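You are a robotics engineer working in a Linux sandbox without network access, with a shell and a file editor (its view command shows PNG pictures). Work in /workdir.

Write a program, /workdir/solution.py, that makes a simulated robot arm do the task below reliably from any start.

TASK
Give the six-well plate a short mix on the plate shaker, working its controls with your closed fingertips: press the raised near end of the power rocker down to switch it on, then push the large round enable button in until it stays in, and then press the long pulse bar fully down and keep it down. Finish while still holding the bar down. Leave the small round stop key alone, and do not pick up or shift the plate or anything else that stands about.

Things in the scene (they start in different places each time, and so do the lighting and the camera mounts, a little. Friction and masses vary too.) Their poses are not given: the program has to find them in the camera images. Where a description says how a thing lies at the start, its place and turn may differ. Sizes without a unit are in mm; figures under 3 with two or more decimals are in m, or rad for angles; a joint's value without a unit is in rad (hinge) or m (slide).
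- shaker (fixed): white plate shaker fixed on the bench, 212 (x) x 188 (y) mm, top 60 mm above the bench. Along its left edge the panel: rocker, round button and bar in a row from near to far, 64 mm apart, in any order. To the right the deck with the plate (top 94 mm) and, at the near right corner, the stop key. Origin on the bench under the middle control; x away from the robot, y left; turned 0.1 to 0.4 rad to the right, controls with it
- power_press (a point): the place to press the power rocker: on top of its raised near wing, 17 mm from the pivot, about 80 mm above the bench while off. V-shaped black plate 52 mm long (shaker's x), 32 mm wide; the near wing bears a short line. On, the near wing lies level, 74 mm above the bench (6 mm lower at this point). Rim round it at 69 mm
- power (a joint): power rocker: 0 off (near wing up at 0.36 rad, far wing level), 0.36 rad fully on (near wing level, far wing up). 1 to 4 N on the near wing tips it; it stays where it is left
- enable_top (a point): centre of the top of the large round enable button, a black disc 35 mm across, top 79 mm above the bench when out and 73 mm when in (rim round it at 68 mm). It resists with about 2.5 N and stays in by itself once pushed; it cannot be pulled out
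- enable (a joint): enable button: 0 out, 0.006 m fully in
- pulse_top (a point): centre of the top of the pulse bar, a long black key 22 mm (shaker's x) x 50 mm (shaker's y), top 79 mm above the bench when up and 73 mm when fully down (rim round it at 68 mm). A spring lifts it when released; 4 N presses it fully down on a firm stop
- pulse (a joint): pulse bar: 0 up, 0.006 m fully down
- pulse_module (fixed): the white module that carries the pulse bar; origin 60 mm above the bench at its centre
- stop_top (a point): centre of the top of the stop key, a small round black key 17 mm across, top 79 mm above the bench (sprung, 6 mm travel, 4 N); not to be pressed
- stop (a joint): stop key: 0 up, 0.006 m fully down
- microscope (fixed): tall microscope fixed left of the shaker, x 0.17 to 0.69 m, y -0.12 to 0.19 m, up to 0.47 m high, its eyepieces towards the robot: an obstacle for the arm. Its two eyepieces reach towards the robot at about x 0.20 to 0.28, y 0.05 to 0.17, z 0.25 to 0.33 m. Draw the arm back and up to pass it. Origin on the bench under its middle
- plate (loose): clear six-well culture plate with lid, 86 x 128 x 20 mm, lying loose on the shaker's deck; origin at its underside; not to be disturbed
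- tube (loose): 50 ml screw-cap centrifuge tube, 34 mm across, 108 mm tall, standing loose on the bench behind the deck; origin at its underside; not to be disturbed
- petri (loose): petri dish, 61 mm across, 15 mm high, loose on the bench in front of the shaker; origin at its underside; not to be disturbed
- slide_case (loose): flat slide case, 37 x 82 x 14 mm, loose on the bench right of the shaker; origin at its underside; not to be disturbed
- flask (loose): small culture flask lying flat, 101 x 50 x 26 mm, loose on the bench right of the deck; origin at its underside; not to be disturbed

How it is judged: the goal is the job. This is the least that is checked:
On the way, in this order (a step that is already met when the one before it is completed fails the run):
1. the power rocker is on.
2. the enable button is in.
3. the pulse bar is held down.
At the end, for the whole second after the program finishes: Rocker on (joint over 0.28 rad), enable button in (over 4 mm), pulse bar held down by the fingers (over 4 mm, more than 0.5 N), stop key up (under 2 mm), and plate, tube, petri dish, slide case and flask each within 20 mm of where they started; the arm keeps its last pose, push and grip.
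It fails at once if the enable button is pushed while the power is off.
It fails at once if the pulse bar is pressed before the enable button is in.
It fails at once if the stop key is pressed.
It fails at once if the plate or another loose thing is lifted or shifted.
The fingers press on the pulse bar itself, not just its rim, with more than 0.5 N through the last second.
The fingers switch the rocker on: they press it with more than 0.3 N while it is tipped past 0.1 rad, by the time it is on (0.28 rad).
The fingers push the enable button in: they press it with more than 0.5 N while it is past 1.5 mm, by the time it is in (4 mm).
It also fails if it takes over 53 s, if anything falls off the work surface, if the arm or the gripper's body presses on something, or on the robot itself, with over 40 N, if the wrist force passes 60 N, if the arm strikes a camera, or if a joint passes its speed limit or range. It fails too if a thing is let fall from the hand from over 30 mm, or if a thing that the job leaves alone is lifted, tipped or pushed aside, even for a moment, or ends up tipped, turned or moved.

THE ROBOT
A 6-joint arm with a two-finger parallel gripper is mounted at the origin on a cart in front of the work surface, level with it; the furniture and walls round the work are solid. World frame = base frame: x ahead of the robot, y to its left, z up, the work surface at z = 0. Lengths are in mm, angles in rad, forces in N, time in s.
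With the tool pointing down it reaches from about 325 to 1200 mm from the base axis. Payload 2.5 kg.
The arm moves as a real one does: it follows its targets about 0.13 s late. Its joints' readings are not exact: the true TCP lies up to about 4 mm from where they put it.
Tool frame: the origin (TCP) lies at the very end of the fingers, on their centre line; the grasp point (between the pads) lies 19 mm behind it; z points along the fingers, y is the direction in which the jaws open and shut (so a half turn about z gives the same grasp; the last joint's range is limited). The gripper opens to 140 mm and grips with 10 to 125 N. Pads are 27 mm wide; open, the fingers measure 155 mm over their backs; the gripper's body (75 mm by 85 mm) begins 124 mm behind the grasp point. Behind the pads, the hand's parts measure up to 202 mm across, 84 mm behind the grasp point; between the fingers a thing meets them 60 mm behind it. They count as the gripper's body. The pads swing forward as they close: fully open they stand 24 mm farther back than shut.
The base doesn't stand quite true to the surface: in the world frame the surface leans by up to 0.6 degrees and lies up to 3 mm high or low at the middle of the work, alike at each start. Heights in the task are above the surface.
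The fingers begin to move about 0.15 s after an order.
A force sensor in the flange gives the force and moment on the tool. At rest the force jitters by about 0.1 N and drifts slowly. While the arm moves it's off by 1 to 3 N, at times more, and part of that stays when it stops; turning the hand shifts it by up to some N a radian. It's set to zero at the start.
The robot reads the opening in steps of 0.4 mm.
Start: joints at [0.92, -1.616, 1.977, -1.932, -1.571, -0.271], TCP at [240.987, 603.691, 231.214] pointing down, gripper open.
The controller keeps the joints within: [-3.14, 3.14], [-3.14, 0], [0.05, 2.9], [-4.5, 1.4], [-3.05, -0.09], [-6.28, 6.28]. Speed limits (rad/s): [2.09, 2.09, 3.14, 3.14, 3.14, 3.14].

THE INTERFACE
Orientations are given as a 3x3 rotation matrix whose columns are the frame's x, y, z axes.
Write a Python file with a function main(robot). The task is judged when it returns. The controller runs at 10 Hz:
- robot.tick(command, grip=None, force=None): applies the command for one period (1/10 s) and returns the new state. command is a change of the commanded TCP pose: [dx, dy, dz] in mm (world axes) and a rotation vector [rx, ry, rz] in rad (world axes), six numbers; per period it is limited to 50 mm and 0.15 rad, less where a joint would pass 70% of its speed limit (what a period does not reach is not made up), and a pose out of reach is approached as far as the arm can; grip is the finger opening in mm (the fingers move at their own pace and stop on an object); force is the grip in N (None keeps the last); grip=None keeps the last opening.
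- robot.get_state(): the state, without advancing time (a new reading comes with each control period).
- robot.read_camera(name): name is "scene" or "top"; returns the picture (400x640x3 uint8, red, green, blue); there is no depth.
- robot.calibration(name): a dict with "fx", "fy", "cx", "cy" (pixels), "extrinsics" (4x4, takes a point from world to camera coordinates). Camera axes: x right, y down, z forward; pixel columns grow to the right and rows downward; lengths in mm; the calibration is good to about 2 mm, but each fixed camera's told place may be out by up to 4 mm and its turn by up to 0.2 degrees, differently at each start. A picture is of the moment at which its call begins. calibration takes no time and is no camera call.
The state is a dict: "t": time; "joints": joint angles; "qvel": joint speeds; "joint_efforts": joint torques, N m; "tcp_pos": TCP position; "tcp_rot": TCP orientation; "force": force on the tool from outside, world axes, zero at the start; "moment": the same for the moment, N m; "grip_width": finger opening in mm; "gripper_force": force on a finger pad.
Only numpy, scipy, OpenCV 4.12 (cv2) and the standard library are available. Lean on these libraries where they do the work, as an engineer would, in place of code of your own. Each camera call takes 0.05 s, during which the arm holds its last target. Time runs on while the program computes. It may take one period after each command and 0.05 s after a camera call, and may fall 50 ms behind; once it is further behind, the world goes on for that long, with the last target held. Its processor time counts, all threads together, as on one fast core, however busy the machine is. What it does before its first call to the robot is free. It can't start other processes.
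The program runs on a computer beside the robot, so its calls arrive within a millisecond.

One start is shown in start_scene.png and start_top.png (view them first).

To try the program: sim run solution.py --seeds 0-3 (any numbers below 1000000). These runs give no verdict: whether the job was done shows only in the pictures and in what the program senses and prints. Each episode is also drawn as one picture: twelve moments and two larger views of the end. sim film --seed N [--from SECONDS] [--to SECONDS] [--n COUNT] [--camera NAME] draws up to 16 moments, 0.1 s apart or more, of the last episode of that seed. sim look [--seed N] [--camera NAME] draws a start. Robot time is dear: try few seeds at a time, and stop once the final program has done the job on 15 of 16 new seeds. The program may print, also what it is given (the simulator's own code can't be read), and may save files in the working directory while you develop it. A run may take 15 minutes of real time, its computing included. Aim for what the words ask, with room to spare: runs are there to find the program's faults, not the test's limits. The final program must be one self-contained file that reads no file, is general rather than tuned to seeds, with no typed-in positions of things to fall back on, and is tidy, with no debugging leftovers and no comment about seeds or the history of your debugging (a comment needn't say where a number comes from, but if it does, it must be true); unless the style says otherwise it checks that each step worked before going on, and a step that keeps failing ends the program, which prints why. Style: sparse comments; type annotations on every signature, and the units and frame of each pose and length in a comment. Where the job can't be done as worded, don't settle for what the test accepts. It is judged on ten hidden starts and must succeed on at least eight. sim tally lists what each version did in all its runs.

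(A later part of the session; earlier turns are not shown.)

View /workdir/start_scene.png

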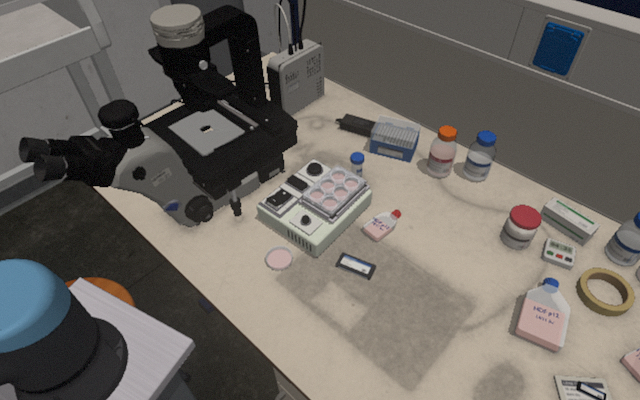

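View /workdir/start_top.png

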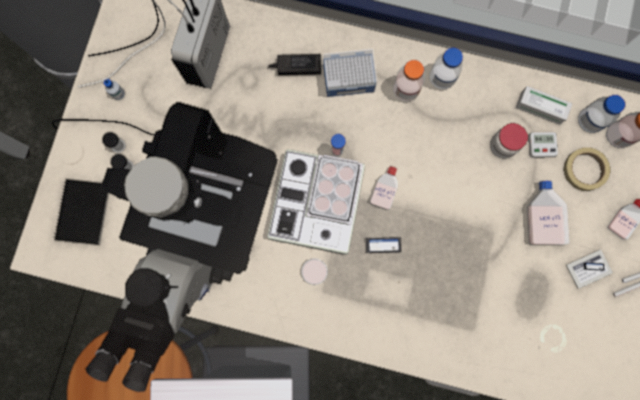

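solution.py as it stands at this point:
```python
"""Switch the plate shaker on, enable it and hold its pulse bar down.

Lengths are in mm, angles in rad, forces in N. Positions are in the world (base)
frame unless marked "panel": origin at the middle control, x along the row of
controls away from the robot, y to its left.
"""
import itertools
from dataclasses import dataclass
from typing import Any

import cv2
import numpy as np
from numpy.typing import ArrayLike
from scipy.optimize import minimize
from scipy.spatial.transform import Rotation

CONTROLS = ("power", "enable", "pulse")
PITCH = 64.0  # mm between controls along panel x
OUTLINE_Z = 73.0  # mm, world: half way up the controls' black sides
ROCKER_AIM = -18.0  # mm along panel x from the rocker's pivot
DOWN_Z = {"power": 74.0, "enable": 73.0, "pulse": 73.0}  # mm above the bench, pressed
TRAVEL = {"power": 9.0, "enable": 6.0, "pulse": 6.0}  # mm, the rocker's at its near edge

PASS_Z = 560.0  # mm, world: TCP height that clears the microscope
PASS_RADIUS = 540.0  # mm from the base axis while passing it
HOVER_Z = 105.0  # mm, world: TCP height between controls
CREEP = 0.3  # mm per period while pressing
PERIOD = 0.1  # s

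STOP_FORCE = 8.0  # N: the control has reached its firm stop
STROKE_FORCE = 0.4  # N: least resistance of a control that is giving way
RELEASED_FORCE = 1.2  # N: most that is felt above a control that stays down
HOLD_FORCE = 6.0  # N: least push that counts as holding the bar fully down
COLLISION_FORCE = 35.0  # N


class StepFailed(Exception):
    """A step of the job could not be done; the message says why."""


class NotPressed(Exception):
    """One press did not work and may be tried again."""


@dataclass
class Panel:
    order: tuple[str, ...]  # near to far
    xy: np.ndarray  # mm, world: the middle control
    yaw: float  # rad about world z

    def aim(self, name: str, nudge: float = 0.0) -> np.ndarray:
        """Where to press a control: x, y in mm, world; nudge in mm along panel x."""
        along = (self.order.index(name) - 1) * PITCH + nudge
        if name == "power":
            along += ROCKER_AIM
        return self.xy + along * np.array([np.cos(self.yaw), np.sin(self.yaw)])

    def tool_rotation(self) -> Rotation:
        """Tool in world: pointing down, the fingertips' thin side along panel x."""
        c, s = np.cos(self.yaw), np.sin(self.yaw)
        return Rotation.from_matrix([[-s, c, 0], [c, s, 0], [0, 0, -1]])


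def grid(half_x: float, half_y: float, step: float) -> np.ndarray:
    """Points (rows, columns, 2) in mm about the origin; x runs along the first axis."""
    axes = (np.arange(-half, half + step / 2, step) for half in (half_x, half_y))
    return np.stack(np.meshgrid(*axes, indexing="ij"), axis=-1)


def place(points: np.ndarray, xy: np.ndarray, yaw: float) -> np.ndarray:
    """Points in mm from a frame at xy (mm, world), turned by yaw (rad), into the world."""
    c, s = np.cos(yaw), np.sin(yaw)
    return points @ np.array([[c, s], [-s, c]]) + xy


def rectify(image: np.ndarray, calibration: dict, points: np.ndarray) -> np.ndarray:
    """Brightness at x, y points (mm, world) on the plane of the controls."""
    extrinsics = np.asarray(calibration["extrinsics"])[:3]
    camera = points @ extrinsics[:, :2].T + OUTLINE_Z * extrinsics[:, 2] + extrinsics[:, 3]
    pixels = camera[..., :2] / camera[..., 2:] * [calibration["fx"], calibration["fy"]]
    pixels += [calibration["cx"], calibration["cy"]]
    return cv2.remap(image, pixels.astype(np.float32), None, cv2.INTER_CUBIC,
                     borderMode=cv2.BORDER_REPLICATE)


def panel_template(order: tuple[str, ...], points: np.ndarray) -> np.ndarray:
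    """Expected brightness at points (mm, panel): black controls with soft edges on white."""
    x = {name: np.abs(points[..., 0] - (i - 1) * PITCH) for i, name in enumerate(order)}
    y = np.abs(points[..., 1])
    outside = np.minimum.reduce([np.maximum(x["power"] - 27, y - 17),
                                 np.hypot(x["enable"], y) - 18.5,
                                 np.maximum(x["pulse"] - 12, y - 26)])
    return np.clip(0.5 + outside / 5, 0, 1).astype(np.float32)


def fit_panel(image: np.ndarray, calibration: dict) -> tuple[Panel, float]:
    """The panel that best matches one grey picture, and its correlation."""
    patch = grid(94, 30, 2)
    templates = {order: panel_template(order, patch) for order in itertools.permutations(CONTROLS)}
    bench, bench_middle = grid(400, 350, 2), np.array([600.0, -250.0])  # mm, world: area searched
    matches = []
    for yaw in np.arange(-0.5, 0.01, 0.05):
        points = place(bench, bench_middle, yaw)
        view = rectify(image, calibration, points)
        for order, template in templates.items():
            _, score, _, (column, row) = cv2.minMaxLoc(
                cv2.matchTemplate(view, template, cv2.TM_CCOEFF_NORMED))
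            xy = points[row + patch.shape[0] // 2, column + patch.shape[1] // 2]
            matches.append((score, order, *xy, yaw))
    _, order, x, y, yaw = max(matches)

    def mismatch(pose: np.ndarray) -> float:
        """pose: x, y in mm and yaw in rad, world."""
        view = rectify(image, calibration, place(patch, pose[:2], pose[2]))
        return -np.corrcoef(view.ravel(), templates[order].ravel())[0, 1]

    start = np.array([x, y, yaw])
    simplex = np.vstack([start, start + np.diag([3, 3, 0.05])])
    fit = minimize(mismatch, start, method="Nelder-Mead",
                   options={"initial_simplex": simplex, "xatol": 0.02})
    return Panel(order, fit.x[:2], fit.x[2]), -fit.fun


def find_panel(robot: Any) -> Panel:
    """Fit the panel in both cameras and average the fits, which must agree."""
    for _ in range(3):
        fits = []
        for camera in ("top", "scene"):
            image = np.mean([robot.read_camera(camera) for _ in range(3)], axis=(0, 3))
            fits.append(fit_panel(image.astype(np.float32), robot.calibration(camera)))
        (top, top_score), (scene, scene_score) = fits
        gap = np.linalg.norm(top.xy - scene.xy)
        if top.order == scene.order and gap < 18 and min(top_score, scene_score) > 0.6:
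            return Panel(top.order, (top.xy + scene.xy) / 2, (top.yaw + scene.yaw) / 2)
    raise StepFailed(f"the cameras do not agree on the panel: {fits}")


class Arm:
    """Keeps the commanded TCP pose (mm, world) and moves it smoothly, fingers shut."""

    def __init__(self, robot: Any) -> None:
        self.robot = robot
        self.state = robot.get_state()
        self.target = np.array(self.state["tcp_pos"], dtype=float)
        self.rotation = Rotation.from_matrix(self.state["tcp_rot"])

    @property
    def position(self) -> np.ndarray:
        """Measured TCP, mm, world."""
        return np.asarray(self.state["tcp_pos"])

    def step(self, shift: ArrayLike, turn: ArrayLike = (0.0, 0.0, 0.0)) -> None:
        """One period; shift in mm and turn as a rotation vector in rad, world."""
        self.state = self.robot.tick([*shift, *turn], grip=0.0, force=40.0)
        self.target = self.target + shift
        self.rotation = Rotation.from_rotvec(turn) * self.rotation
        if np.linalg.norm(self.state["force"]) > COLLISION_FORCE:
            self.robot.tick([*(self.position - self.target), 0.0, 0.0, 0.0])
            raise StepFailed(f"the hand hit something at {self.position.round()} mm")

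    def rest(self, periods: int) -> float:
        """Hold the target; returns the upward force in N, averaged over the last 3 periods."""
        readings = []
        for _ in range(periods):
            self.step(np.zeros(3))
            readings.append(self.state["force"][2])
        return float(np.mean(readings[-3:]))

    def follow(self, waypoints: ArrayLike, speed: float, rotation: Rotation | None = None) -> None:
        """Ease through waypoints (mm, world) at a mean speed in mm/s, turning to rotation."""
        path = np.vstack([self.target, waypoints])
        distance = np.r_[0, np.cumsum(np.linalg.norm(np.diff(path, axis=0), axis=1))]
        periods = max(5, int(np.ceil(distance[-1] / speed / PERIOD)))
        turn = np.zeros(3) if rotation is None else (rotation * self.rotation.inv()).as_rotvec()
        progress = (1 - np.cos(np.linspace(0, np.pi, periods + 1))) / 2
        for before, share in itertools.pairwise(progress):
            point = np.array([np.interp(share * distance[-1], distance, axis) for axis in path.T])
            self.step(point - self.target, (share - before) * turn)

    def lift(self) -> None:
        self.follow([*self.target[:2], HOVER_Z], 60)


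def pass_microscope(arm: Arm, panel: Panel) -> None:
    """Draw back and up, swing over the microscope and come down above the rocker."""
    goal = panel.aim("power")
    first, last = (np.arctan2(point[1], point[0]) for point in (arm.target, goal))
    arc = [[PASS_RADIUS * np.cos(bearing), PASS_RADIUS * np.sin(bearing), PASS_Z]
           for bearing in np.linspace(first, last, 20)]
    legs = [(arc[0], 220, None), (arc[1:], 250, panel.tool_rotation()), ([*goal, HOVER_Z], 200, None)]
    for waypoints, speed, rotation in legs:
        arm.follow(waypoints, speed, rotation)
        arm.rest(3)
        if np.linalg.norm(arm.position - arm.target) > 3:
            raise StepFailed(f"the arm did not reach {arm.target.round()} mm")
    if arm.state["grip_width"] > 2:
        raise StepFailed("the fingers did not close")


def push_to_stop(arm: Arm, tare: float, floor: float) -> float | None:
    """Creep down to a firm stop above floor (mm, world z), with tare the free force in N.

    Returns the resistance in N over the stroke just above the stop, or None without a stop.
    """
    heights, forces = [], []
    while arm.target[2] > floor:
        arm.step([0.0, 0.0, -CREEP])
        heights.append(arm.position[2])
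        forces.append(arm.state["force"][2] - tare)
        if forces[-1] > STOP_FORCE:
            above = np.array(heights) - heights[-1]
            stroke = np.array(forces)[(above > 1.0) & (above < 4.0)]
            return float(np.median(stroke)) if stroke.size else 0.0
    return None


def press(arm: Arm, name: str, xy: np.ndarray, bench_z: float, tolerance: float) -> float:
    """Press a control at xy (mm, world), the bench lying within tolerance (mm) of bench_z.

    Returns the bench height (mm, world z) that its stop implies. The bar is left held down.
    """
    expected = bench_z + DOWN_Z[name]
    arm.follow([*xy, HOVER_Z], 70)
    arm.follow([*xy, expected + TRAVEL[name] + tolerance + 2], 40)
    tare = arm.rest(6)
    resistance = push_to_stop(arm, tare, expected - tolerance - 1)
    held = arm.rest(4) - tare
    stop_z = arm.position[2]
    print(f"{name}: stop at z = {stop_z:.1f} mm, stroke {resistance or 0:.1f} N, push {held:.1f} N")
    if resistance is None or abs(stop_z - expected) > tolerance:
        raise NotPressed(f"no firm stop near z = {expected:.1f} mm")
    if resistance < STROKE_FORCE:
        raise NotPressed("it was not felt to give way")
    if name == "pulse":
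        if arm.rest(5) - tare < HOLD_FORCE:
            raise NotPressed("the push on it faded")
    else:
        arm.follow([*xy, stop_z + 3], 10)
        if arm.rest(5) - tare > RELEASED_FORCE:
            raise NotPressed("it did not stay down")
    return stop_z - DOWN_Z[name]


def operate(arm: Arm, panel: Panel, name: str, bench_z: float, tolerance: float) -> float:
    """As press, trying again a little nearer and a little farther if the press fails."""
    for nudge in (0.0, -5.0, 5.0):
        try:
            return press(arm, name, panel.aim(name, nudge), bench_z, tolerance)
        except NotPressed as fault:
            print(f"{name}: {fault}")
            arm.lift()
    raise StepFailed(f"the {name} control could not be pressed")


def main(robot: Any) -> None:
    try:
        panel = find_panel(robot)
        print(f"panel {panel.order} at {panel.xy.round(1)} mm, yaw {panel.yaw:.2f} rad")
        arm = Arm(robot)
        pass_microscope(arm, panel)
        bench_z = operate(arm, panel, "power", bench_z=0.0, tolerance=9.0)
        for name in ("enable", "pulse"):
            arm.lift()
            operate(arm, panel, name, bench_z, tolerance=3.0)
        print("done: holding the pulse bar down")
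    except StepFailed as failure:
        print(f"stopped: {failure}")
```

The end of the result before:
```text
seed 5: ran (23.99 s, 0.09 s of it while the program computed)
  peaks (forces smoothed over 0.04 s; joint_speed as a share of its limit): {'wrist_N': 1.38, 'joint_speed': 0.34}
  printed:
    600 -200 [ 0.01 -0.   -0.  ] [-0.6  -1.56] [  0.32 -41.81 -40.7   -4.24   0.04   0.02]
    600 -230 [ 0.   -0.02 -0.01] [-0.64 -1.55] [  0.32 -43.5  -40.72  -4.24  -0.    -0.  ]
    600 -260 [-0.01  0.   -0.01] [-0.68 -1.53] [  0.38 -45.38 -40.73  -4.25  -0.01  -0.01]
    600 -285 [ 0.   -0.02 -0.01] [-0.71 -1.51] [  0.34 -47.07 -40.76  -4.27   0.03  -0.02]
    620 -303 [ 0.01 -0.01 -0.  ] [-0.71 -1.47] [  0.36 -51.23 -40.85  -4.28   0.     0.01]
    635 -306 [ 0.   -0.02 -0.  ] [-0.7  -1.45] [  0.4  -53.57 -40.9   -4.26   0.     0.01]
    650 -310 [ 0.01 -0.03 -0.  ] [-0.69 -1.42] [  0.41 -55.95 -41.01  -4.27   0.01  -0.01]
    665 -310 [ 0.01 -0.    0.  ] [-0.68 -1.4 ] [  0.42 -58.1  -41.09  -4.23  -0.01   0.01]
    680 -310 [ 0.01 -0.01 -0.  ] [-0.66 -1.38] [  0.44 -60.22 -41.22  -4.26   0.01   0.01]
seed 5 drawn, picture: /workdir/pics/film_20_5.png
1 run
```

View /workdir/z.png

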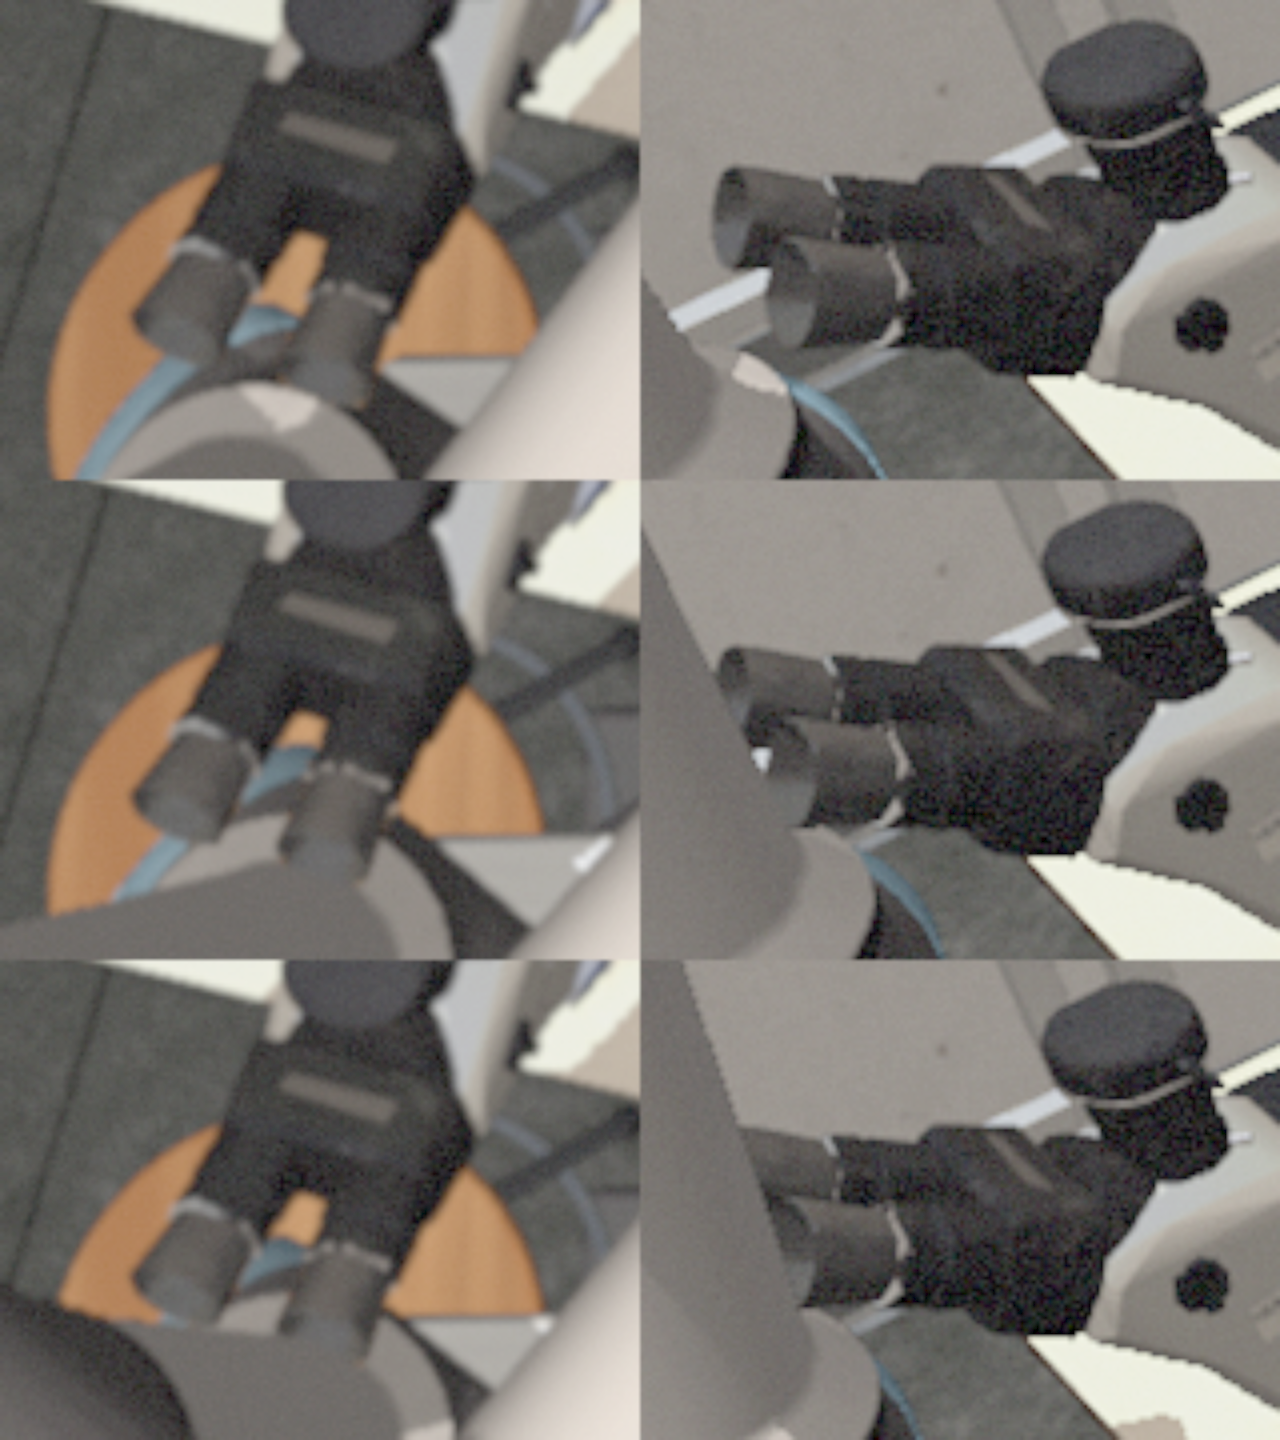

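```bash
cd /workdir; python3 - <<'E'
s=open('solution.py').read()
s=s.replace('''    def tool_rotation(self) -> Rotation:
        """Tool in world: pointing down, the fingertips' thin side along panel x."""
        c, s = np.cos(self.yaw), np.sin(self.yaw)
        return Rotation.from_matrix([[-s, c, 0], [c, s, 0], [0, 0, -1]])
''','''    def lean(self) -> float:
        """Leftward lean of the hand in rad that keeps the upper arm off the eyepieces."""
        rightmost = min(self.aim(name)[1] for name in CONTROLS)
        return float(np.clip((WRIST_MIN_Y - rightmost) / WRIST_TO_TCP, 0, MAX_LEAN))

    def tool_rotation(self) -> Rotation:
        """Tool in world: pointing down but for the lean, the jaws shutting along panel x."""
        down = Rotation.from_matrix([[0, 1, 0], [1, 0, 0], [0, 0, -1]])
        return Rotation.from_euler("ZX", [self.yaw, -self.lean()]) * down
''')
s=s.replace('''CREEP =''','''WRIST_MIN_Y = -235.0  # mm, world: farther right, the upper arm nears the eyepieces
WRIST_TO_TCP = 360.0  # mm along the tool
PAD_HALF_WIDTH = 13.5  # mm
MAX_LEAN = 0.2  # rad
CREEP =''',1)
s=s.replace('''        bench_z = operate(arm, panel, "power", bench_z=0.0, tolerance=9.0)
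''','''        datum = PAD_HALF_WIDTH * np.sin(panel.lean())
        datum = operate(arm, panel, "power", datum, tolerance=9.0)
''')
s=s.replace('''    """Press a control at xy (mm, world), the bench lying within tolerance (mm) of bench_z.

    Returns the bench height (mm, world z) that its stop implies. The bar is left held down.
''','''    """Press a control at xy (mm, world) and check that it worked; the bar is left held down.

    datum is the TCP height (mm, world) at which the fingertips would meet the bench, known
    to within tolerance (mm). Returns the datum that this control's stop implies.
''').replace('bench_z','datum')
s=s.replace('''    legs = [(arc[0], 220, None), (arc[1:], 250, panel.tool_rotation()), ([*goal, HOVER_Z], 200, None)]
''','''    legs = [(arc[0], 220, None),
            (arc[1:], 250, panel.tool_rotation()),
            ([*goal, HOVER_Z], 200, None)]
''').replace("HOVER_Z = 105.0","HOVER_Z = 108.0")
open('solution.py','w').write(s)
open('t3.py','w').write(s.replace('''    stop_z = arm.position[2]
''','''    stop_z = arm.position[2]
    print(np.round(arm.state['joints'][:2],2),np.round(arm.state['joint_efforts'],1),np.round(arm.state['tcp_rot'][:,2],2))
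'''))
E
sim run t3.py --seeds 5
```

```text
seed 5: ran (35.48 s, 0.38 s of it while the program computed)
  peaks (forces smoothed over 0.04 s; joint_speed as a share of its limit): {'wrist_N': 18.87, 'joint_speed': 0.31}
  printed:
    panel ('enable', 'power', 'pulse') at [ 559.9 -282.6] mm, yaw -0.33 rad
    [-0.65 -1.53] [ -1.1 -32.9 -34.6  -5.3   0.2   0.1] [-0.06 -0.18 -0.98]
    power: stop at z = 78.5 mm, stroke 1.6 N, push 15.7 N
    [-0.68 -1.61] [ -1.5 -25.3 -33.7  -5.    0.    0.1] [-0.06 -0.18 -0.98]
    enable: stop at z = 77.2 mm, stroke 2.3 N, push 16.6 N
    [-0.61 -1.41] [ -1.2 -45.2 -34.6  -5.    0.    0.1] [-0.06 -0.18 -0.98]
    pulse: stop at z = 77.9 mm, stroke 2.9 N, push 14.4 N
    done: holding the pulse bar down
seed 5 drawn, picture: /workdir/pics/film_21_5.png
1 run
```

```bash
cd /workdir; sim run solution.py --seeds 100-107 | grep -v drawn
```

```bash
cd /workdir; cat solution.py; awk 'length>100' solution.py
```

```text
seed 100: ran (35.39 s, 0.39 s of it while the program computed)
  peaks (forces smoothed over 0.04 s; joint_speed as a share of its limit): {'wrist_N': 17.86, 'joint_speed': 0.33}
  printed:
    panel ('enable', 'power', 'pulse') at [ 566.7 -235.8] mm, yaw -0.33 rad
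    power: stop at z = 76.9 mm, stroke 1.8 N, push 12.8 N
    enable: stop at z = 75.8 mm, stroke 2.5 N, push 15.6 N
    pulse: stop at z = 76.2 mm, stroke 2.4 N, push 13.4 N
    done: holding the pulse bar down
seed 101: ran (34.81 s, 0.41 s of it while the program computed)
  peaks (forces smoothed over 0.04 s; joint_speed as a share of its limit): {'wrist_N': 19.61, 'joint_speed': 0.33}
  printed:
    panel ('pulse', 'enable', 'power') at [ 556.6 -249.3] mm, yaw -0.32 rad
    power: stop at z = 77.3 mm, stroke 1.6 N, push 13.0 N
    enable: stop at z = 76.0 mm, stroke 2.1 N, push 17.2 N
    pulse: stop at z = 76.0 mm, stroke 2.9 N, push 12.9 N
    done: holding the pulse bar down
seed 102: ran (35.98 s, 0.38 s of it while the program computed)
  peaks (forces smoothed over 0.04 s; joint_speed as a share of its limit): {'wrist_N': 17.17, 'joint_speed': 0.31}
  printed:
    panel ('pulse', 'power', 'enable') at [ 519.9 -283.9] mm, yaw -0.48 rad
    power: stop at z = 78.6 mm, stroke 1.5 N, push 15.0 N
    enable: stop at z = 77.9 mm, stroke 2.2 N, push 13.1 N
    pulse: stop at z = 77.5 mm, stroke 2.9 N, push 14.7 N
    done: holding the pulse bar down
seed 103: ran (35.11 s, 0.41 s of it while the program computed)
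  peaks (forces smoothed over 0.04 s; joint_speed as a share of its limit): {'wrist_N': 16.98, 'joint_speed': 0.31}
  printed:
    panel ('power', 'enable', 'pulse') at [ 541.7 -302.3] mm, yaw -0.30 rad
    power: stop at z = 78.6 mm, stroke 1.3 N, push 14.6 N
    enable: stop at z = 77.5 mm, stroke 2.1 N, push 13.5 N
    pulse: stop at z = 78.1 mm, stroke 2.7 N, push 13.1 N
    done: holding the pulse bar down
seed 104: ran (35.88 s, 0.38 s of it while the program computed)
  peaks (forces smoothed over 0.04 s; joint_speed as a share of its limit): {'wrist_N': 18.73, 'joint_speed': 0.32}
  printed:
    panel ('pulse', 'power', 'enable') at [ 572.1 -253.4] mm, yaw -0.33 rad
    power: stop at z = 77.4 mm, stroke 1.5 N, push 14.8 N
    enable: stop at z = 76.9 mm, stroke 2.5 N, push 12.8 N
    pulse: stop at z = 76.3 mm, stroke 2.9 N, push 16.7 N
    done: holding the pulse bar down
seed 105: ran (35.4 s, 0.4 s of it while the program computed)
  peaks (forces smoothed over 0.04 s; joint_speed as a share of its limit): {'wrist_N': 20.94, 'joint_speed': 0.34}
  printed:
    panel ('enable', 'pulse', 'power') at [ 538.2 -198.5] mm, yaw -0.19 rad
    power: stop at z = 76.3 mm, stroke 1.5 N, push 17.3 N
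    enable: stop at z = 75.1 mm, stroke 2.4 N, push 18.5 N
    pulse: stop at z = 75.2 mm, stroke 3.0 N, push 17.3 N
    done: holding the pulse bar down
seed 106: ran (36.01 s, 0.41 s of it while the program computed)
  peaks (forces smoothed over 0.04 s; joint_speed as a share of its limit): {'wrist_N': 14.92, 'joint_speed': 0.32}
  printed:
    panel ('pulse', 'power', 'enable') at [ 598.5 -245. ] mm, yaw -0.30 rad
    power: stop at z = 77.2 mm, stroke 1.1 N, push 12.1 N
    enable: stop at z = 76.5 mm, stroke 2.6 N, push 13.5 N
    pulse: stop at z = 76.0 mm, stroke 3.0 N, push 13.7 N
    done: holding the pulse bar down
seed 107: ran (35.09 s, 0.39 s of it while the program computed)
  peaks (forces smoothed over 0.04 s; joint_speed as a share of its limit): {'wrist_N': 18.83, 'joint_speed': 0.32}
  printed:
    panel ('power', 'enable', 'pulse') at [ 551.9 -270.5] mm, yaw -0.25 rad
    power: stop at z = 77.8 mm, stroke 1.5 N, push 15.7 N
    enable: stop at z = 77.1 mm, stroke 2.1 N, push 16.4 N
    pulse: stop at z = 77.3 mm, stroke 2.7 N, push 12.1 N
    done: holding the pulse bar down
8 run
```

```text
"""Switch the plate shaker on, enable it and hold its pulse bar down.

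Lengths are in mm, angles in rad, forces in N. Positions are in the world (base)
frame unless marked "panel": origin at the middle control, x along the row of
controls away from the robot, y to its left.
"""
import itertools
from dataclasses import dataclass
from typing import Any

import cv2
import numpy as np
from numpy.typing import ArrayLike
from scipy.optimize import minimize
from scipy.spatial.transform import Rotation

CONTROLS = ("power", "enable", "pulse")
PITCH = 64.0  # mm between controls along panel x
OUTLINE_Z = 73.0  # mm, world: half way up the controls' black sides
ROCKER_AIM = -18.0  # mm along panel x from the rocker's pivot
DOWN_Z = {"power": 74.0, "enable": 73.0, "pulse": 73.0}  # mm above the bench, pressed
TRAVEL = {"power": 9.0, "enable": 6.0, "pulse": 6.0}  # mm, the rocker's at its near edge

PASS_Z = 560.0  # mm, world: TCP height that clears the microscope
PASS_RADIUS = 540.0  # mm from the base axis while passing it
HOVER_Z = 108.0  # mm, world: TCP height between controls
WRIST_MIN_Y = -235.0  # mm, world: farther right, the upper arm nears the eyepieces
WRIST_TO_TCP = 360.0  # mm along the tool
PAD_HALF_WIDTH = 13.5  # mm
MAX_LEAN = 0.2  # rad
CREEP = 0.3  # mm per period while pressing
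PERIOD = 0.1  # s

STOP_FORCE = 8.0  # N: the control has reached its firm stop
STROKE_FORCE = 0.4  # N: least resistance of a control that is giving way
RELEASED_FORCE = 1.2  # N: most that is felt above a control that stays down
HOLD_FORCE = 6.0  # N: least push that counts as holding the bar fully down
COLLISION_FORCE = 35.0  # N


class StepFailed(Exception):
    """A step of the job could not be done; the message says why."""


class NotPressed(Exception):
    """One press did not work and may be tried again."""


@dataclass
class Panel:
    order: tuple[str, ...]  # near to far
    xy: np.ndarray  # mm, world: the middle control
    yaw: float  # rad about world z

    def aim(self, name: str, nudge: float = 0.0) -> np.ndarray:
        """Where to press a control: x, y in mm, world; nudge in mm along panel x."""
        along = (self.order.index(name) - 1) * PITCH + nudge
        if name == "power":
            along += ROCKER_AIM
        return self.xy + along * np.array([np.cos(self.yaw), np.sin(self.yaw)])

    def lean(self) -> float:
        """Leftward lean of the hand in rad that keeps the upper arm off the eyepieces."""
        rightmost = min(self.aim(name)[1] for name in CONTROLS)
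        return float(np.clip((WRIST_MIN_Y - rightmost) / WRIST_TO_TCP, 0, MAX_LEAN))

    def tool_rotation(self) -> Rotation:
        """Tool in world: pointing down but for the lean, the jaws shutting along panel x."""
        down = Rotation.from_matrix([[0, 1, 0], [1, 0, 0], [0, 0, -1]])
        return Rotation.from_euler("ZX", [self.yaw, -self.lean()]) * down


def grid(half_x: float, half_y: float, step: float) -> np.ndarray:
    """Points (rows, columns, 2) in mm about the origin; x runs along the first axis."""
    axes = (np.arange(-half, half + step / 2, step) for half in (half_x, half_y))
    return np.stack(np.meshgrid(*axes, indexing="ij"), axis=-1)


def place(points: np.ndarray, xy: np.ndarray, yaw: float) -> np.ndarray:
    """Points in mm from a frame at xy (mm, world), turned by yaw (rad), into the world."""
    c, s = np.cos(yaw), np.sin(yaw)
    return points @ np.array([[c, s], [-s, c]]) + xy


def rectify(image: np.ndarray, calibration: dict, points: np.ndarray) -> np.ndarray:
    """Brightness at x, y points (mm, world) on the plane of the controls."""
    extrinsics = np.asarray(calibration["extrinsics"])[:3]
    camera = points @ extrinsics[:, :2].T + OUTLINE_Z * extrinsics[:, 2] + extrinsics[:, 3]
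    pixels = camera[..., :2] / camera[..., 2:] * [calibration["fx"], calibration["fy"]]
    pixels += [calibration["cx"], calibration["cy"]]
    return cv2.remap(image, pixels.astype(np.float32), None, cv2.INTER_CUBIC,
                     borderMode=cv2.BORDER_REPLICATE)


def panel_template(order: tuple[str, ...], points: np.ndarray) -> np.ndarray:
    """Expected brightness at points (mm, panel): black controls with soft edges on white."""
    x = {name: np.abs(points[..., 0] - (i - 1) * PITCH) for i, name in enumerate(order)}
    y = np.abs(points[..., 1])
    outside = np.minimum.reduce([np.maximum(x["power"] - 27, y - 17),
                                 np.hypot(x["enable"], y) - 18.5,
                                 np.maximum(x["pulse"] - 12, y - 26)])
    return np.clip(0.5 + outside / 5, 0, 1).astype(np.float32)


def fit_panel(image: np.ndarray, calibration: dict) -> tuple[Panel, float]:
    """The panel that best matches one grey picture, and its correlation."""
    patch = grid(94, 30, 2)
    templates = {order: panel_template(order, patch) for order in itertools.permutations(CONTROLS)}
    bench, bench_middle = grid(400, 350, 2), np.array([600.0, -250.0])  # mm, world: area searched
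    matches = []
    for yaw in np.arange(-0.5, 0.01, 0.05):
        points = place(bench, bench_middle, yaw)
        view = rectify(image, calibration, points)
        for order, template in templates.items():
            _, score, _, (column, row) = cv2.minMaxLoc(
                cv2.matchTemplate(view, template, cv2.TM_CCOEFF_NORMED))
            xy = points[row + patch.shape[0] // 2, column + patch.shape[1] // 2]
            matches.append((score, order, *xy, yaw))
    _, order, x, y, yaw = max(matches)

    def mismatch(pose: np.ndarray) -> float:
        """pose: x, y in mm and yaw in rad, world."""
        view = rectify(image, calibration, place(patch, pose[:2], pose[2]))
        return -np.corrcoef(view.ravel(), templates[order].ravel())[0, 1]

    start = np.array([x, y, yaw])
    simplex = np.vstack([start, start + np.diag([3, 3, 0.05])])
    fit = minimize(mismatch, start, method="Nelder-Mead",
                   options={"initial_simplex": simplex, "xatol": 0.02})
    return Panel(order, fit.x[:2], fit.x[2]), -fit.fun


def find_panel(robot: Any) -> Panel:
    """Fit the panel in both cameras and average the fits, which must agree."""
    for _ in range(3):
        fits = []
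        for camera in ("top", "scene"):
            image = np.mean([robot.read_camera(camera) for _ in range(3)], axis=(0, 3))
            fits.append(fit_panel(image.astype(np.float32), robot.calibration(camera)))
        (top, top_score), (scene, scene_score) = fits
        gap = np.linalg.norm(top.xy - scene.xy)
        if top.order == scene.order and gap < 18 and min(top_score, scene_score) > 0.6:
            return Panel(top.order, (top.xy + scene.xy) / 2, (top.yaw + scene.yaw) / 2)
    raise StepFailed(f"the cameras do not agree on the panel: {fits}")


class Arm:
    """Keeps the commanded TCP pose (mm, world) and moves it smoothly, fingers shut."""

    def __init__(self, robot: Any) -> None:
        self.robot = robot
        self.state = robot.get_state()
        self.target = np.array(self.state["tcp_pos"], dtype=float)
        self.rotation = Rotation.from_matrix(self.state["tcp_rot"])

    @property
    def position(self) -> np.ndarray:
        """Measured TCP, mm, world."""
        return np.asarray(self.state["tcp_pos"])

    def step(self, shift: ArrayLike, turn: ArrayLike = (0.0, 0.0, 0.0)) -> None:
        """One period; shift in mm and turn as a rotation vector in rad, world."""
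        self.state = self.robot.tick([*shift, *turn], grip=0.0, force=40.0)
        self.target = self.target + shift
        self.rotation = Rotation.from_rotvec(turn) * self.rotation
        if np.linalg.norm(self.state["force"]) > COLLISION_FORCE:
            self.robot.tick([*(self.position - self.target), 0.0, 0.0, 0.0])
            raise StepFailed(f"the hand hit something at {self.position.round()} mm")

    def rest(self, periods: int) -> float:
        """Hold the target; returns the upward force in N, averaged over the last 3 periods."""
        readings = []
        for _ in range(periods):
            self.step(np.zeros(3))
            readings.append(self.state["force"][2])
        return float(np.mean(readings[-3:]))

    def follow(self, waypoints: ArrayLike, speed: float, rotation: Rotation | None = None) -> None:
        """Ease through waypoints (mm, world) at a mean speed in mm/s, turning to rotation."""
        path = np.vstack([self.target, waypoints])
        distance = np.r_[0, np.cumsum(np.linalg.norm(np.diff(path, axis=0), axis=1))]
        periods = max(5, int(np.ceil(distance[-1] / speed / PERIOD)))
        turn = np.zeros(3) if rotation is None else (rotation * self.rotation.inv()).as_rotvec()
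        progress = (1 - np.cos(np.linspace(0, np.pi, periods + 1))) / 2
        for before, share in itertools.pairwise(progress):
            point = np.array([np.interp(share * distance[-1], distance, axis) for axis in path.T])
            self.step(point - self.target, (share - before) * turn)

    def lift(self) -> None:
        self.follow([*self.target[:2], HOVER_Z], 60)


def pass_microscope(arm: Arm, panel: Panel) -> None:
    """Draw back and up, swing over the microscope and come down above the rocker."""
    goal = panel.aim("power")
    first, last = (np.arctan2(point[1], point[0]) for point in (arm.target, goal))
    arc = [[PASS_RADIUS * np.cos(bearing), PASS_RADIUS * np.sin(bearing), PASS_Z]
           for bearing in np.linspace(first, last, 20)]
    legs = [(arc[0], 220, None),
            (arc[1:], 250, panel.tool_rotation()),
            ([*goal, HOVER_Z], 200, None)]
    for waypoints, speed, rotation in legs:
        arm.follow(waypoints, speed, rotation)
        arm.rest(3)
        if np.linalg.norm(arm.position - arm.target) > 3:
            raise StepFailed(f"the arm did not reach {arm.target.round()} mm")
    if arm.state["grip_width"] > 2:
        raise StepFailed("the fingers did not close")


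def push_to_stop(arm: Arm, tare: float, floor: float) -> float | None:
    """Creep down to a firm stop above floor (mm, world z), with tare the free force in N.

    Returns the resistance in N over the stroke just above the stop, or None without a stop.
    """
    heights, forces = [], []
    while arm.target[2] > floor:
        arm.step([0.0, 0.0, -CREEP])
        heights.append(arm.position[2])
        forces.append(arm.state["force"][2] - tare)
        if forces[-1] > STOP_FORCE:
            above = np.array(heights) - heights[-1]
            stroke = np.array(forces)[(above > 1.0) & (above < 4.0)]
            return float(np.median(stroke)) if stroke.size else 0.0
    return None


def press(arm: Arm, name: str, xy: np.ndarray, datum: float, tolerance: float) -> float:
    """Press a control at xy (mm, world) and check that it worked; the bar is left held down.

    datum is the TCP height (mm, world) at which the fingertips would meet the bench, known
    to within tolerance (mm). Returns the datum that this control's stop implies.
    """
    expected = datum + DOWN_Z[name]
    arm.follow([*xy, HOVER_Z], 70)
    arm.follow([*xy, expected + TRAVEL[name] + tolerance + 2], 40)
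    tare = arm.rest(6)
    resistance = push_to_stop(arm, tare, expected - tolerance - 1)
    held = arm.rest(4) - tare
    stop_z = arm.position[2]
    print(f"{name}: stop at z = {stop_z:.1f} mm, stroke {resistance or 0:.1f} N, push {held:.1f} N")
    if resistance is None or abs(stop_z - expected) > tolerance:
        raise NotPressed(f"no firm stop near z = {expected:.1f} mm")
    if resistance < STROKE_FORCE:
        raise NotPressed("it was not felt to give way")
    if name == "pulse":
        if arm.rest(5) - tare < HOLD_FORCE:
            raise NotPressed("the push on it faded")
    else:
        arm.follow([*xy, stop_z + 3], 10)
        if arm.rest(5) - tare > RELEASED_FORCE:
            raise NotPressed("it did not stay down")
    return stop_z - DOWN_Z[name]


def operate(arm: Arm, panel: Panel, name: str, datum: float, tolerance: float) -> float:
    """As press, trying again a little nearer and a little farther if the press fails."""
    for nudge in (0.0, -5.0, 5.0):
        try:
            return press(arm, name, panel.aim(name, nudge), datum, tolerance)
        except NotPressed as fault:
            print(f"{name}: {fault}")
            arm.lift()
    raise StepFailed(f"the {name} control could not be pressed")


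def main(robot: Any) -> None:
    try:
        panel = find_panel(robot)
        print(f"panel {panel.order} at {panel.xy.round(1)} mm, yaw {panel.yaw:.2f} rad")
        arm = Arm(robot)
        pass_microscope(arm, panel)
        datum = PAD_HALF_WIDTH * np.sin(panel.lean())
        datum = operate(arm, panel, "power", datum, tolerance=9.0)
        for name in ("enable", "pulse"):
            arm.lift()
            operate(arm, panel, name, datum, tolerance=3.0)
        print("done: holding the pulse bar down")
    except StepFailed as failure:
        print(f"stopped: {failure}")
```

```bash
cd /workdir; cp pics/film_*_102.png a.png; sim run solution.py --seeds 108-115 | grep -v drawn; sim tally
python3 - <<'E'
import cv2,glob,numpy as np
t=[]
for s in range(100,116):
    im=cv2.imread(glob.glob(f'pics/film_*_{s}.png')[0])
    a=cv2.resize(im[65:185,100:240],(280,240),interpolation=cv2.INTER_CUBIC);b=im[805:1045,800:1080]
    t.append(np.hstack([a,b]))
t+= [t[0]*0]*2
cv2.imwrite('z.png',np.vstack([np.hstack(t[i:i+3]) for i in range(0,18,3)]))
E
```

View /workdir/a.png

View /workdir/z.png

```text
seed 108: ran (34.8 s, 0.4 s of it while the program computed)
  peaks (forces smoothed over 0.04 s; joint_speed as a share of its limit): {'wrist_N': 16.74, 'joint_speed': 0.33}
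  printed:
    panel ('power', 'enable', 'pulse') at [ 542.7 -232.8] mm, yaw -0.34 rad
    power: stop at z = 76.5 mm, stroke 1.2 N, push 14.7 N
    enable: stop at z = 76.0 mm, stroke 2.2 N, push 13.4 N
    pulse: stop at z = 76.1 mm, stroke 2.5 N, push 14.1 N
    done: holding the pulse bar down
seed 109: ran (34.89 s, 0.39 s of it while the program computed)
  peaks (forces smoothed over 0.04 s; joint_speed as a share of its limit): {'wrist_N': 15.52, 'joint_speed': 0.32}
  printed:
    panel ('power', 'enable', 'pulse') at [ 546.7 -262.6] mm, yaw -0.36 rad
    power: stop at z = 77.7 mm, stroke 1.9 N, push 14.0 N
    enable: stop at z = 77.1 mm, stroke 2.5 N, push 12.8 N
    pulse: stop at z = 77.2 mm, stroke 3.0 N, push 13.9 N
    done: holding the pulse bar down
seed 110: ran (35.69 s, 0.39 s of it while the program computed)
  peaks (forces smoothed over 0.04 s; joint_speed as a share of its limit): {'wrist_N': 21.09, 'joint_speed': 0.35}
  printed:
    panel ('pulse', 'power', 'enable') at [ 560.6 -189.9] mm, yaw -0.19 rad
    power: stop at z = 76.1 mm, stroke 1.5 N, push 13.5 N
    enable: stop at z = 75.4 mm, stroke 2.7 N, push 18.1 N
    pulse: stop at z = 74.9 mm, stroke 2.3 N, push 18.7 N
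    done: holding the pulse bar down
seed 111: ran (34.68 s, 0.38 s of it while the program computed)
  peaks (forces smoothed over 0.04 s; joint_speed as a share of its limit): {'wrist_N': 17.59, 'joint_speed': 0.32}
  printed:
    panel ('pulse', 'enable', 'power') at [ 585.8 -271.9] mm, yaw -0.13 rad
    power: stop at z = 77.9 mm, stroke 1.3 N, push 14.0 N
    enable: stop at z = 76.9 mm, stroke 2.6 N, push 16.1 N
    pulse: stop at z = 76.8 mm, stroke 3.1 N, push 13.4 N
    done: holding the pulse bar down
seed 112: ran (35.78 s, 0.38 s of it while the program computed)
  peaks (forces smoothed over 0.04 s; joint_speed as a share of its limit): {'wrist_N': 21.75, 'joint_speed': 0.34}
  printed:
    panel ('pulse', 'power', 'enable') at [ 525.6 -194.7] mm, yaw -0.38 rad
    power: stop at z = 76.1 mm, stroke 1.6 N, push 14.3 N
    enable: stop at z = 75.4 mm, stroke 2.2 N, push 18.9 N
    pulse: stop at z = 74.9 mm, stroke 3.0 N, push 16.7 N
    done: holding the pulse bar down
seed 113: ran (35.8 s, 0.4 s of it while the program computed)
  peaks (forces smoothed over 0.04 s; joint_speed as a share of its limit): {'wrist_N': 19.03, 'joint_speed': 0.31}
  printed:
    panel ('enable', 'pulse', 'power') at [ 541.3 -302.7] mm, yaw -0.31 rad
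    power: stop at z = 78.6 mm, stroke 1.3 N, push 12.5 N
    enable: stop at z = 76.9 mm, stroke 2.3 N, push 17.1 N
    pulse: stop at z = 77.9 mm, stroke 2.7 N, push 14.7 N
    done: holding the pulse bar down
seed 114: ran (35.49 s, 0.39 s of it while the program computed)
  peaks (forces smoothed over 0.04 s; joint_speed as a share of its limit): {'wrist_N': 21.23, 'joint_speed': 0.33}
  printed:
    panel ('enable', 'power', 'pulse') at [ 531.5 -240. ] mm, yaw -0.23 rad
    power: stop at z = 76.7 mm, stroke 1.4 N, push 16.6 N
    enable: stop at z = 75.6 mm, stroke 2.2 N, push 18.8 N
    pulse: stop at z = 76.1 mm, stroke 2.6 N, push 12.2 N
    done: holding the pulse bar down
seed 115: ran (34.51 s, 0.41 s of it while the program computed)
  peaks (forces smoothed over 0.04 s; joint_speed as a share of its limit): {'wrist_N': 21.61, 'joint_speed': 0.34}
  printed:
    panel ('pulse', 'enable', 'power') at [ 589.3 -194.8] mm, yaw -0.05 rad
    power: stop at z = 76.3 mm, stroke 1.8 N, push 15.8 N
    enable: stop at z = 75.3 mm, stroke 2.3 N, push 19.1 N
    pulse: stop at z = 75.1 mm, stroke 3.2 N, push 16.0 N
    done: holding the pulse bar down
8 run
version 1, cap.py: 14 runs, on seeds 0-13; peak wrist force 0 N, highest fall 0 mm, largest shift of a thing to be left alone 0 mm
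version 2, t1.py: 1 runs, on seeds 0; peak wrist force 28 N, highest fall 0 mm, largest shift of a thing to be left alone 0 mm
version 3, solution.py: 4 runs, on seeds 4-7; peak wrist force 22 N, highest fall 0 mm, largest shift of a thing to be left alone 0 mm
version 4, t2.py: 1 runs, on seeds 5; peak wrist force 1 N, highest fall 0 mm, largest shift of a thing to be left alone 0 mm
version 5, t3.py: 1 runs, on seeds 5; peak wrist force 19 N, highest fall 0 mm, largest shift of a thing to be left alone 0 mm
version 6, solution.py as it stands: 16 runs, on seeds 100-115; peak wrist force 22 N, highest fall 0 mm, largest shift of a thing to be left alone 0 mm
```

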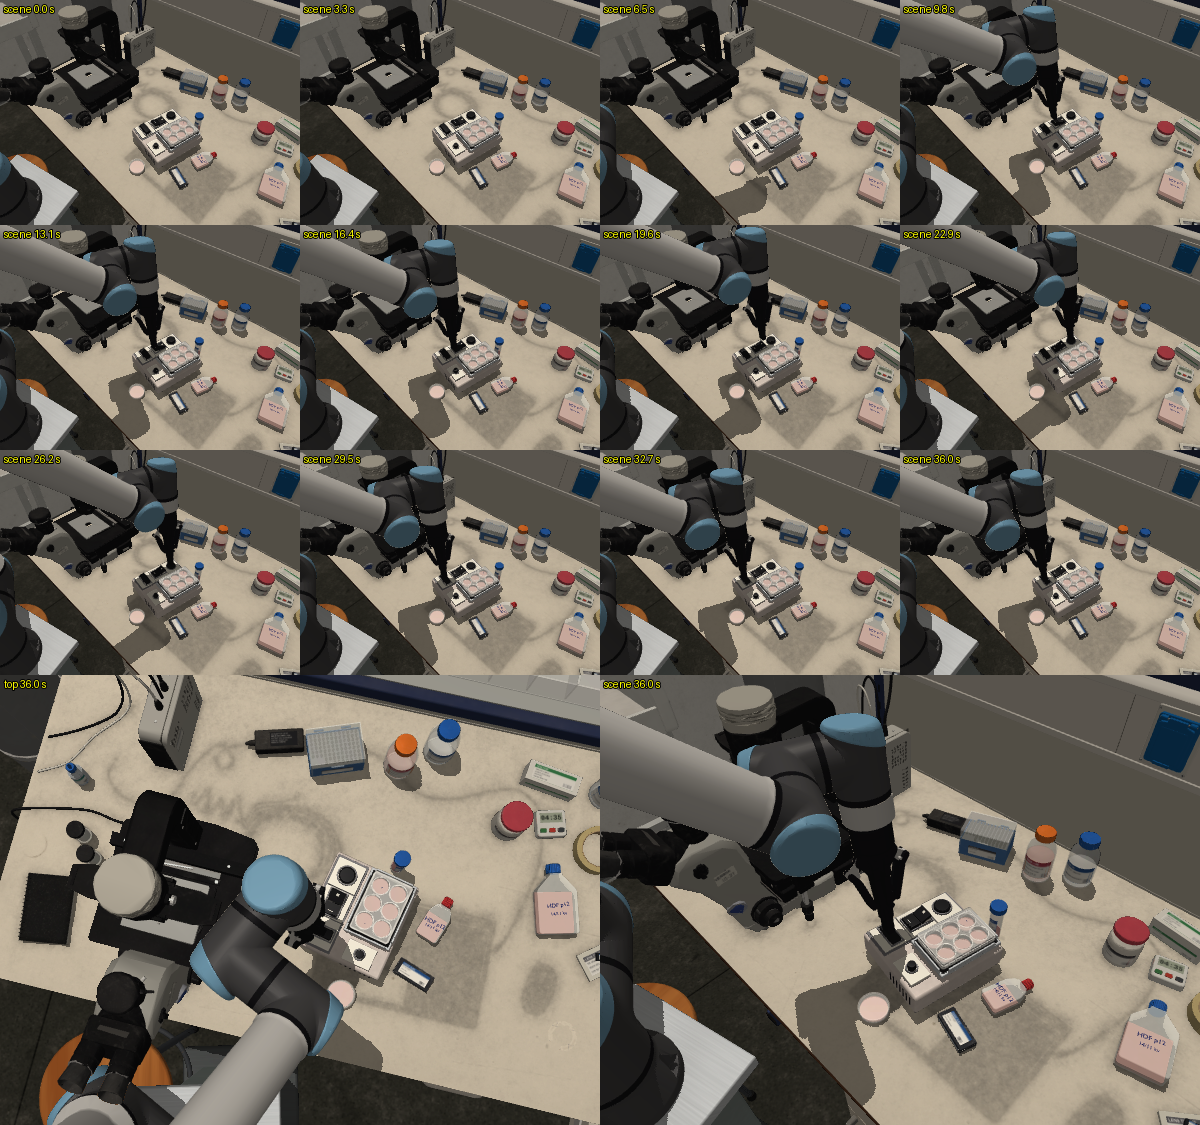

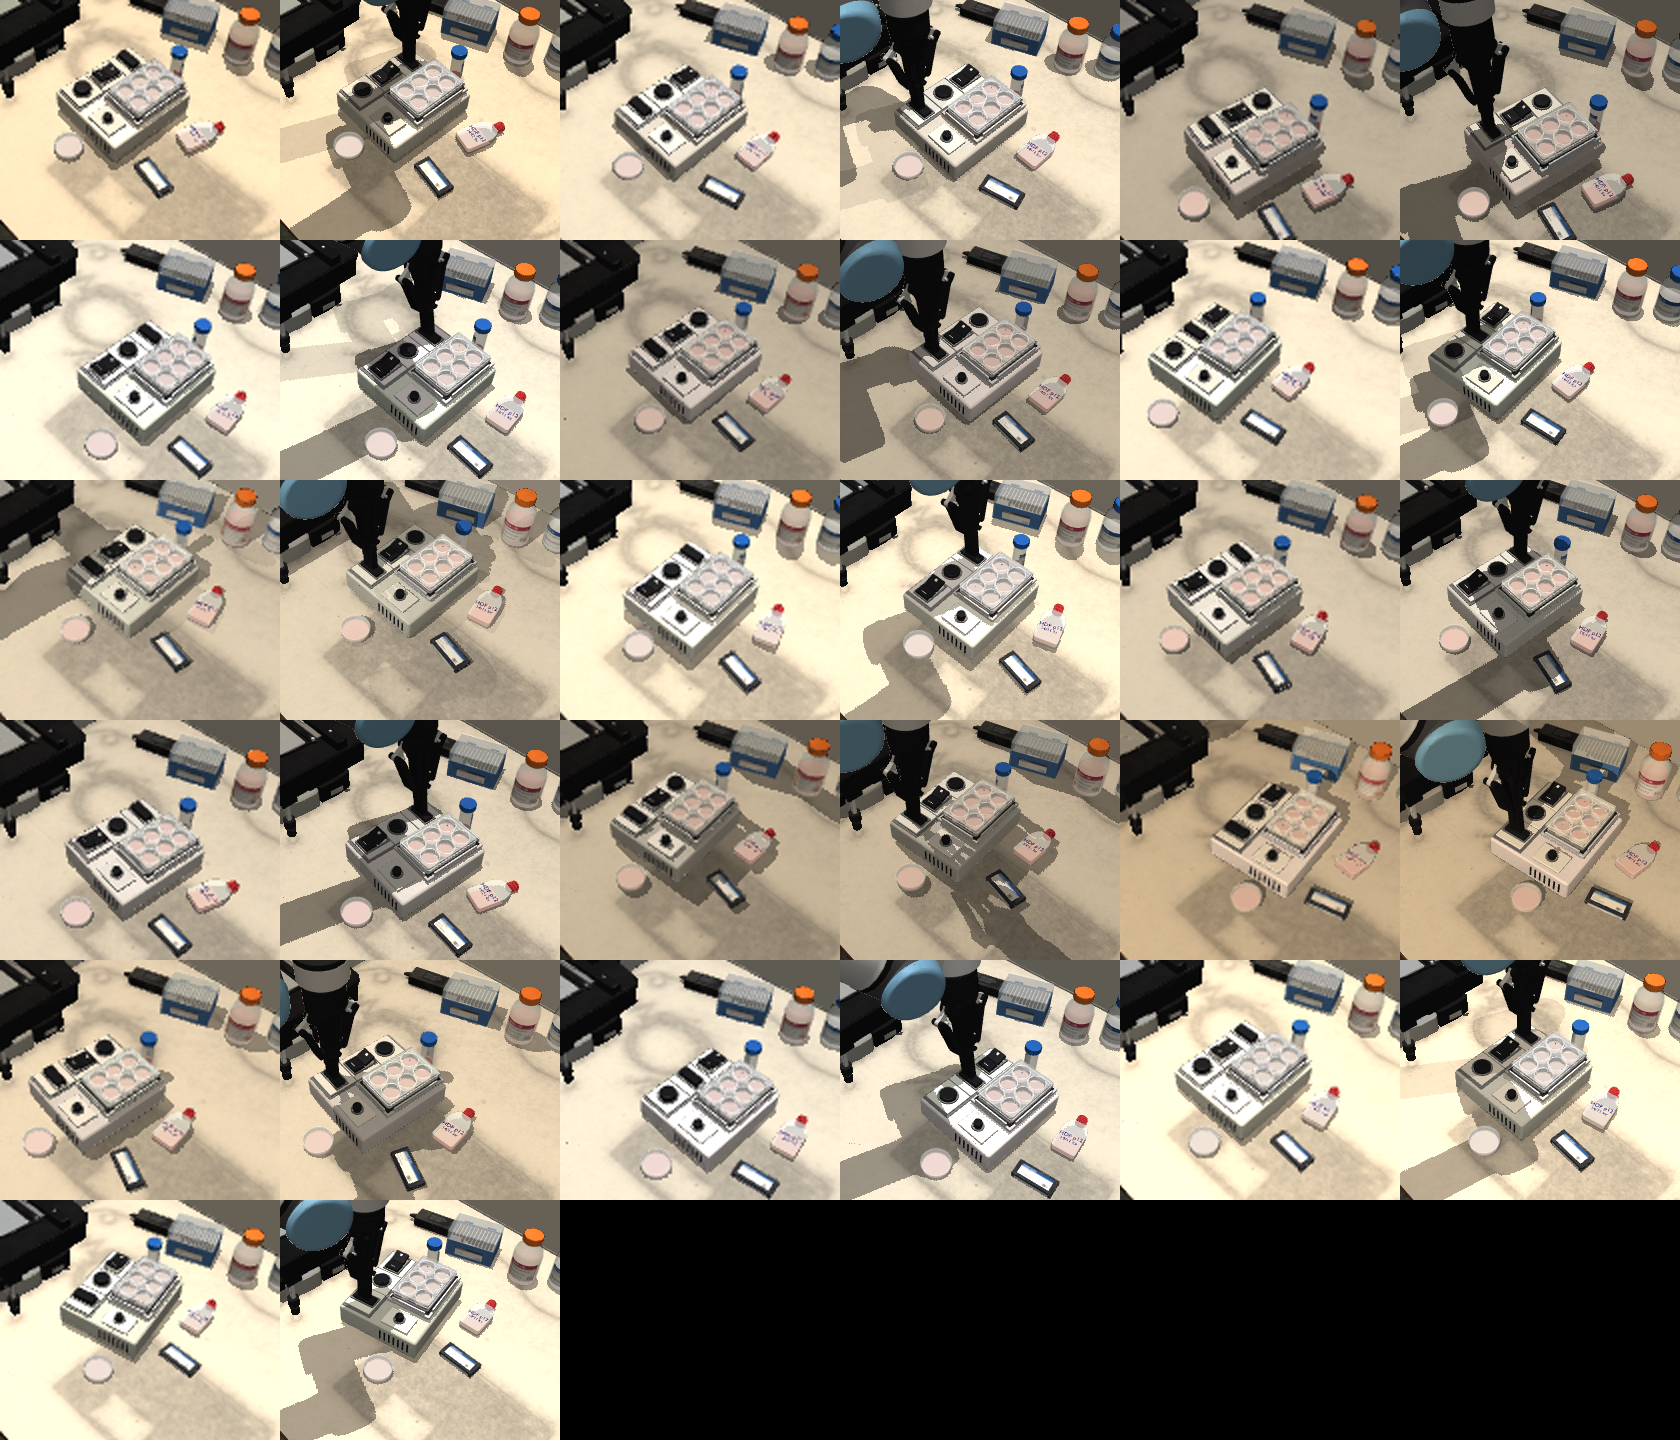

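```bash
cd /workdir; rm -rf cap.py caplog d per.py view.py t1.py t2.py t3.py a.png z.png v_*.png __pycache__; ls
```

```text
pics
solution.py
start_scene.png
start_top.png
```

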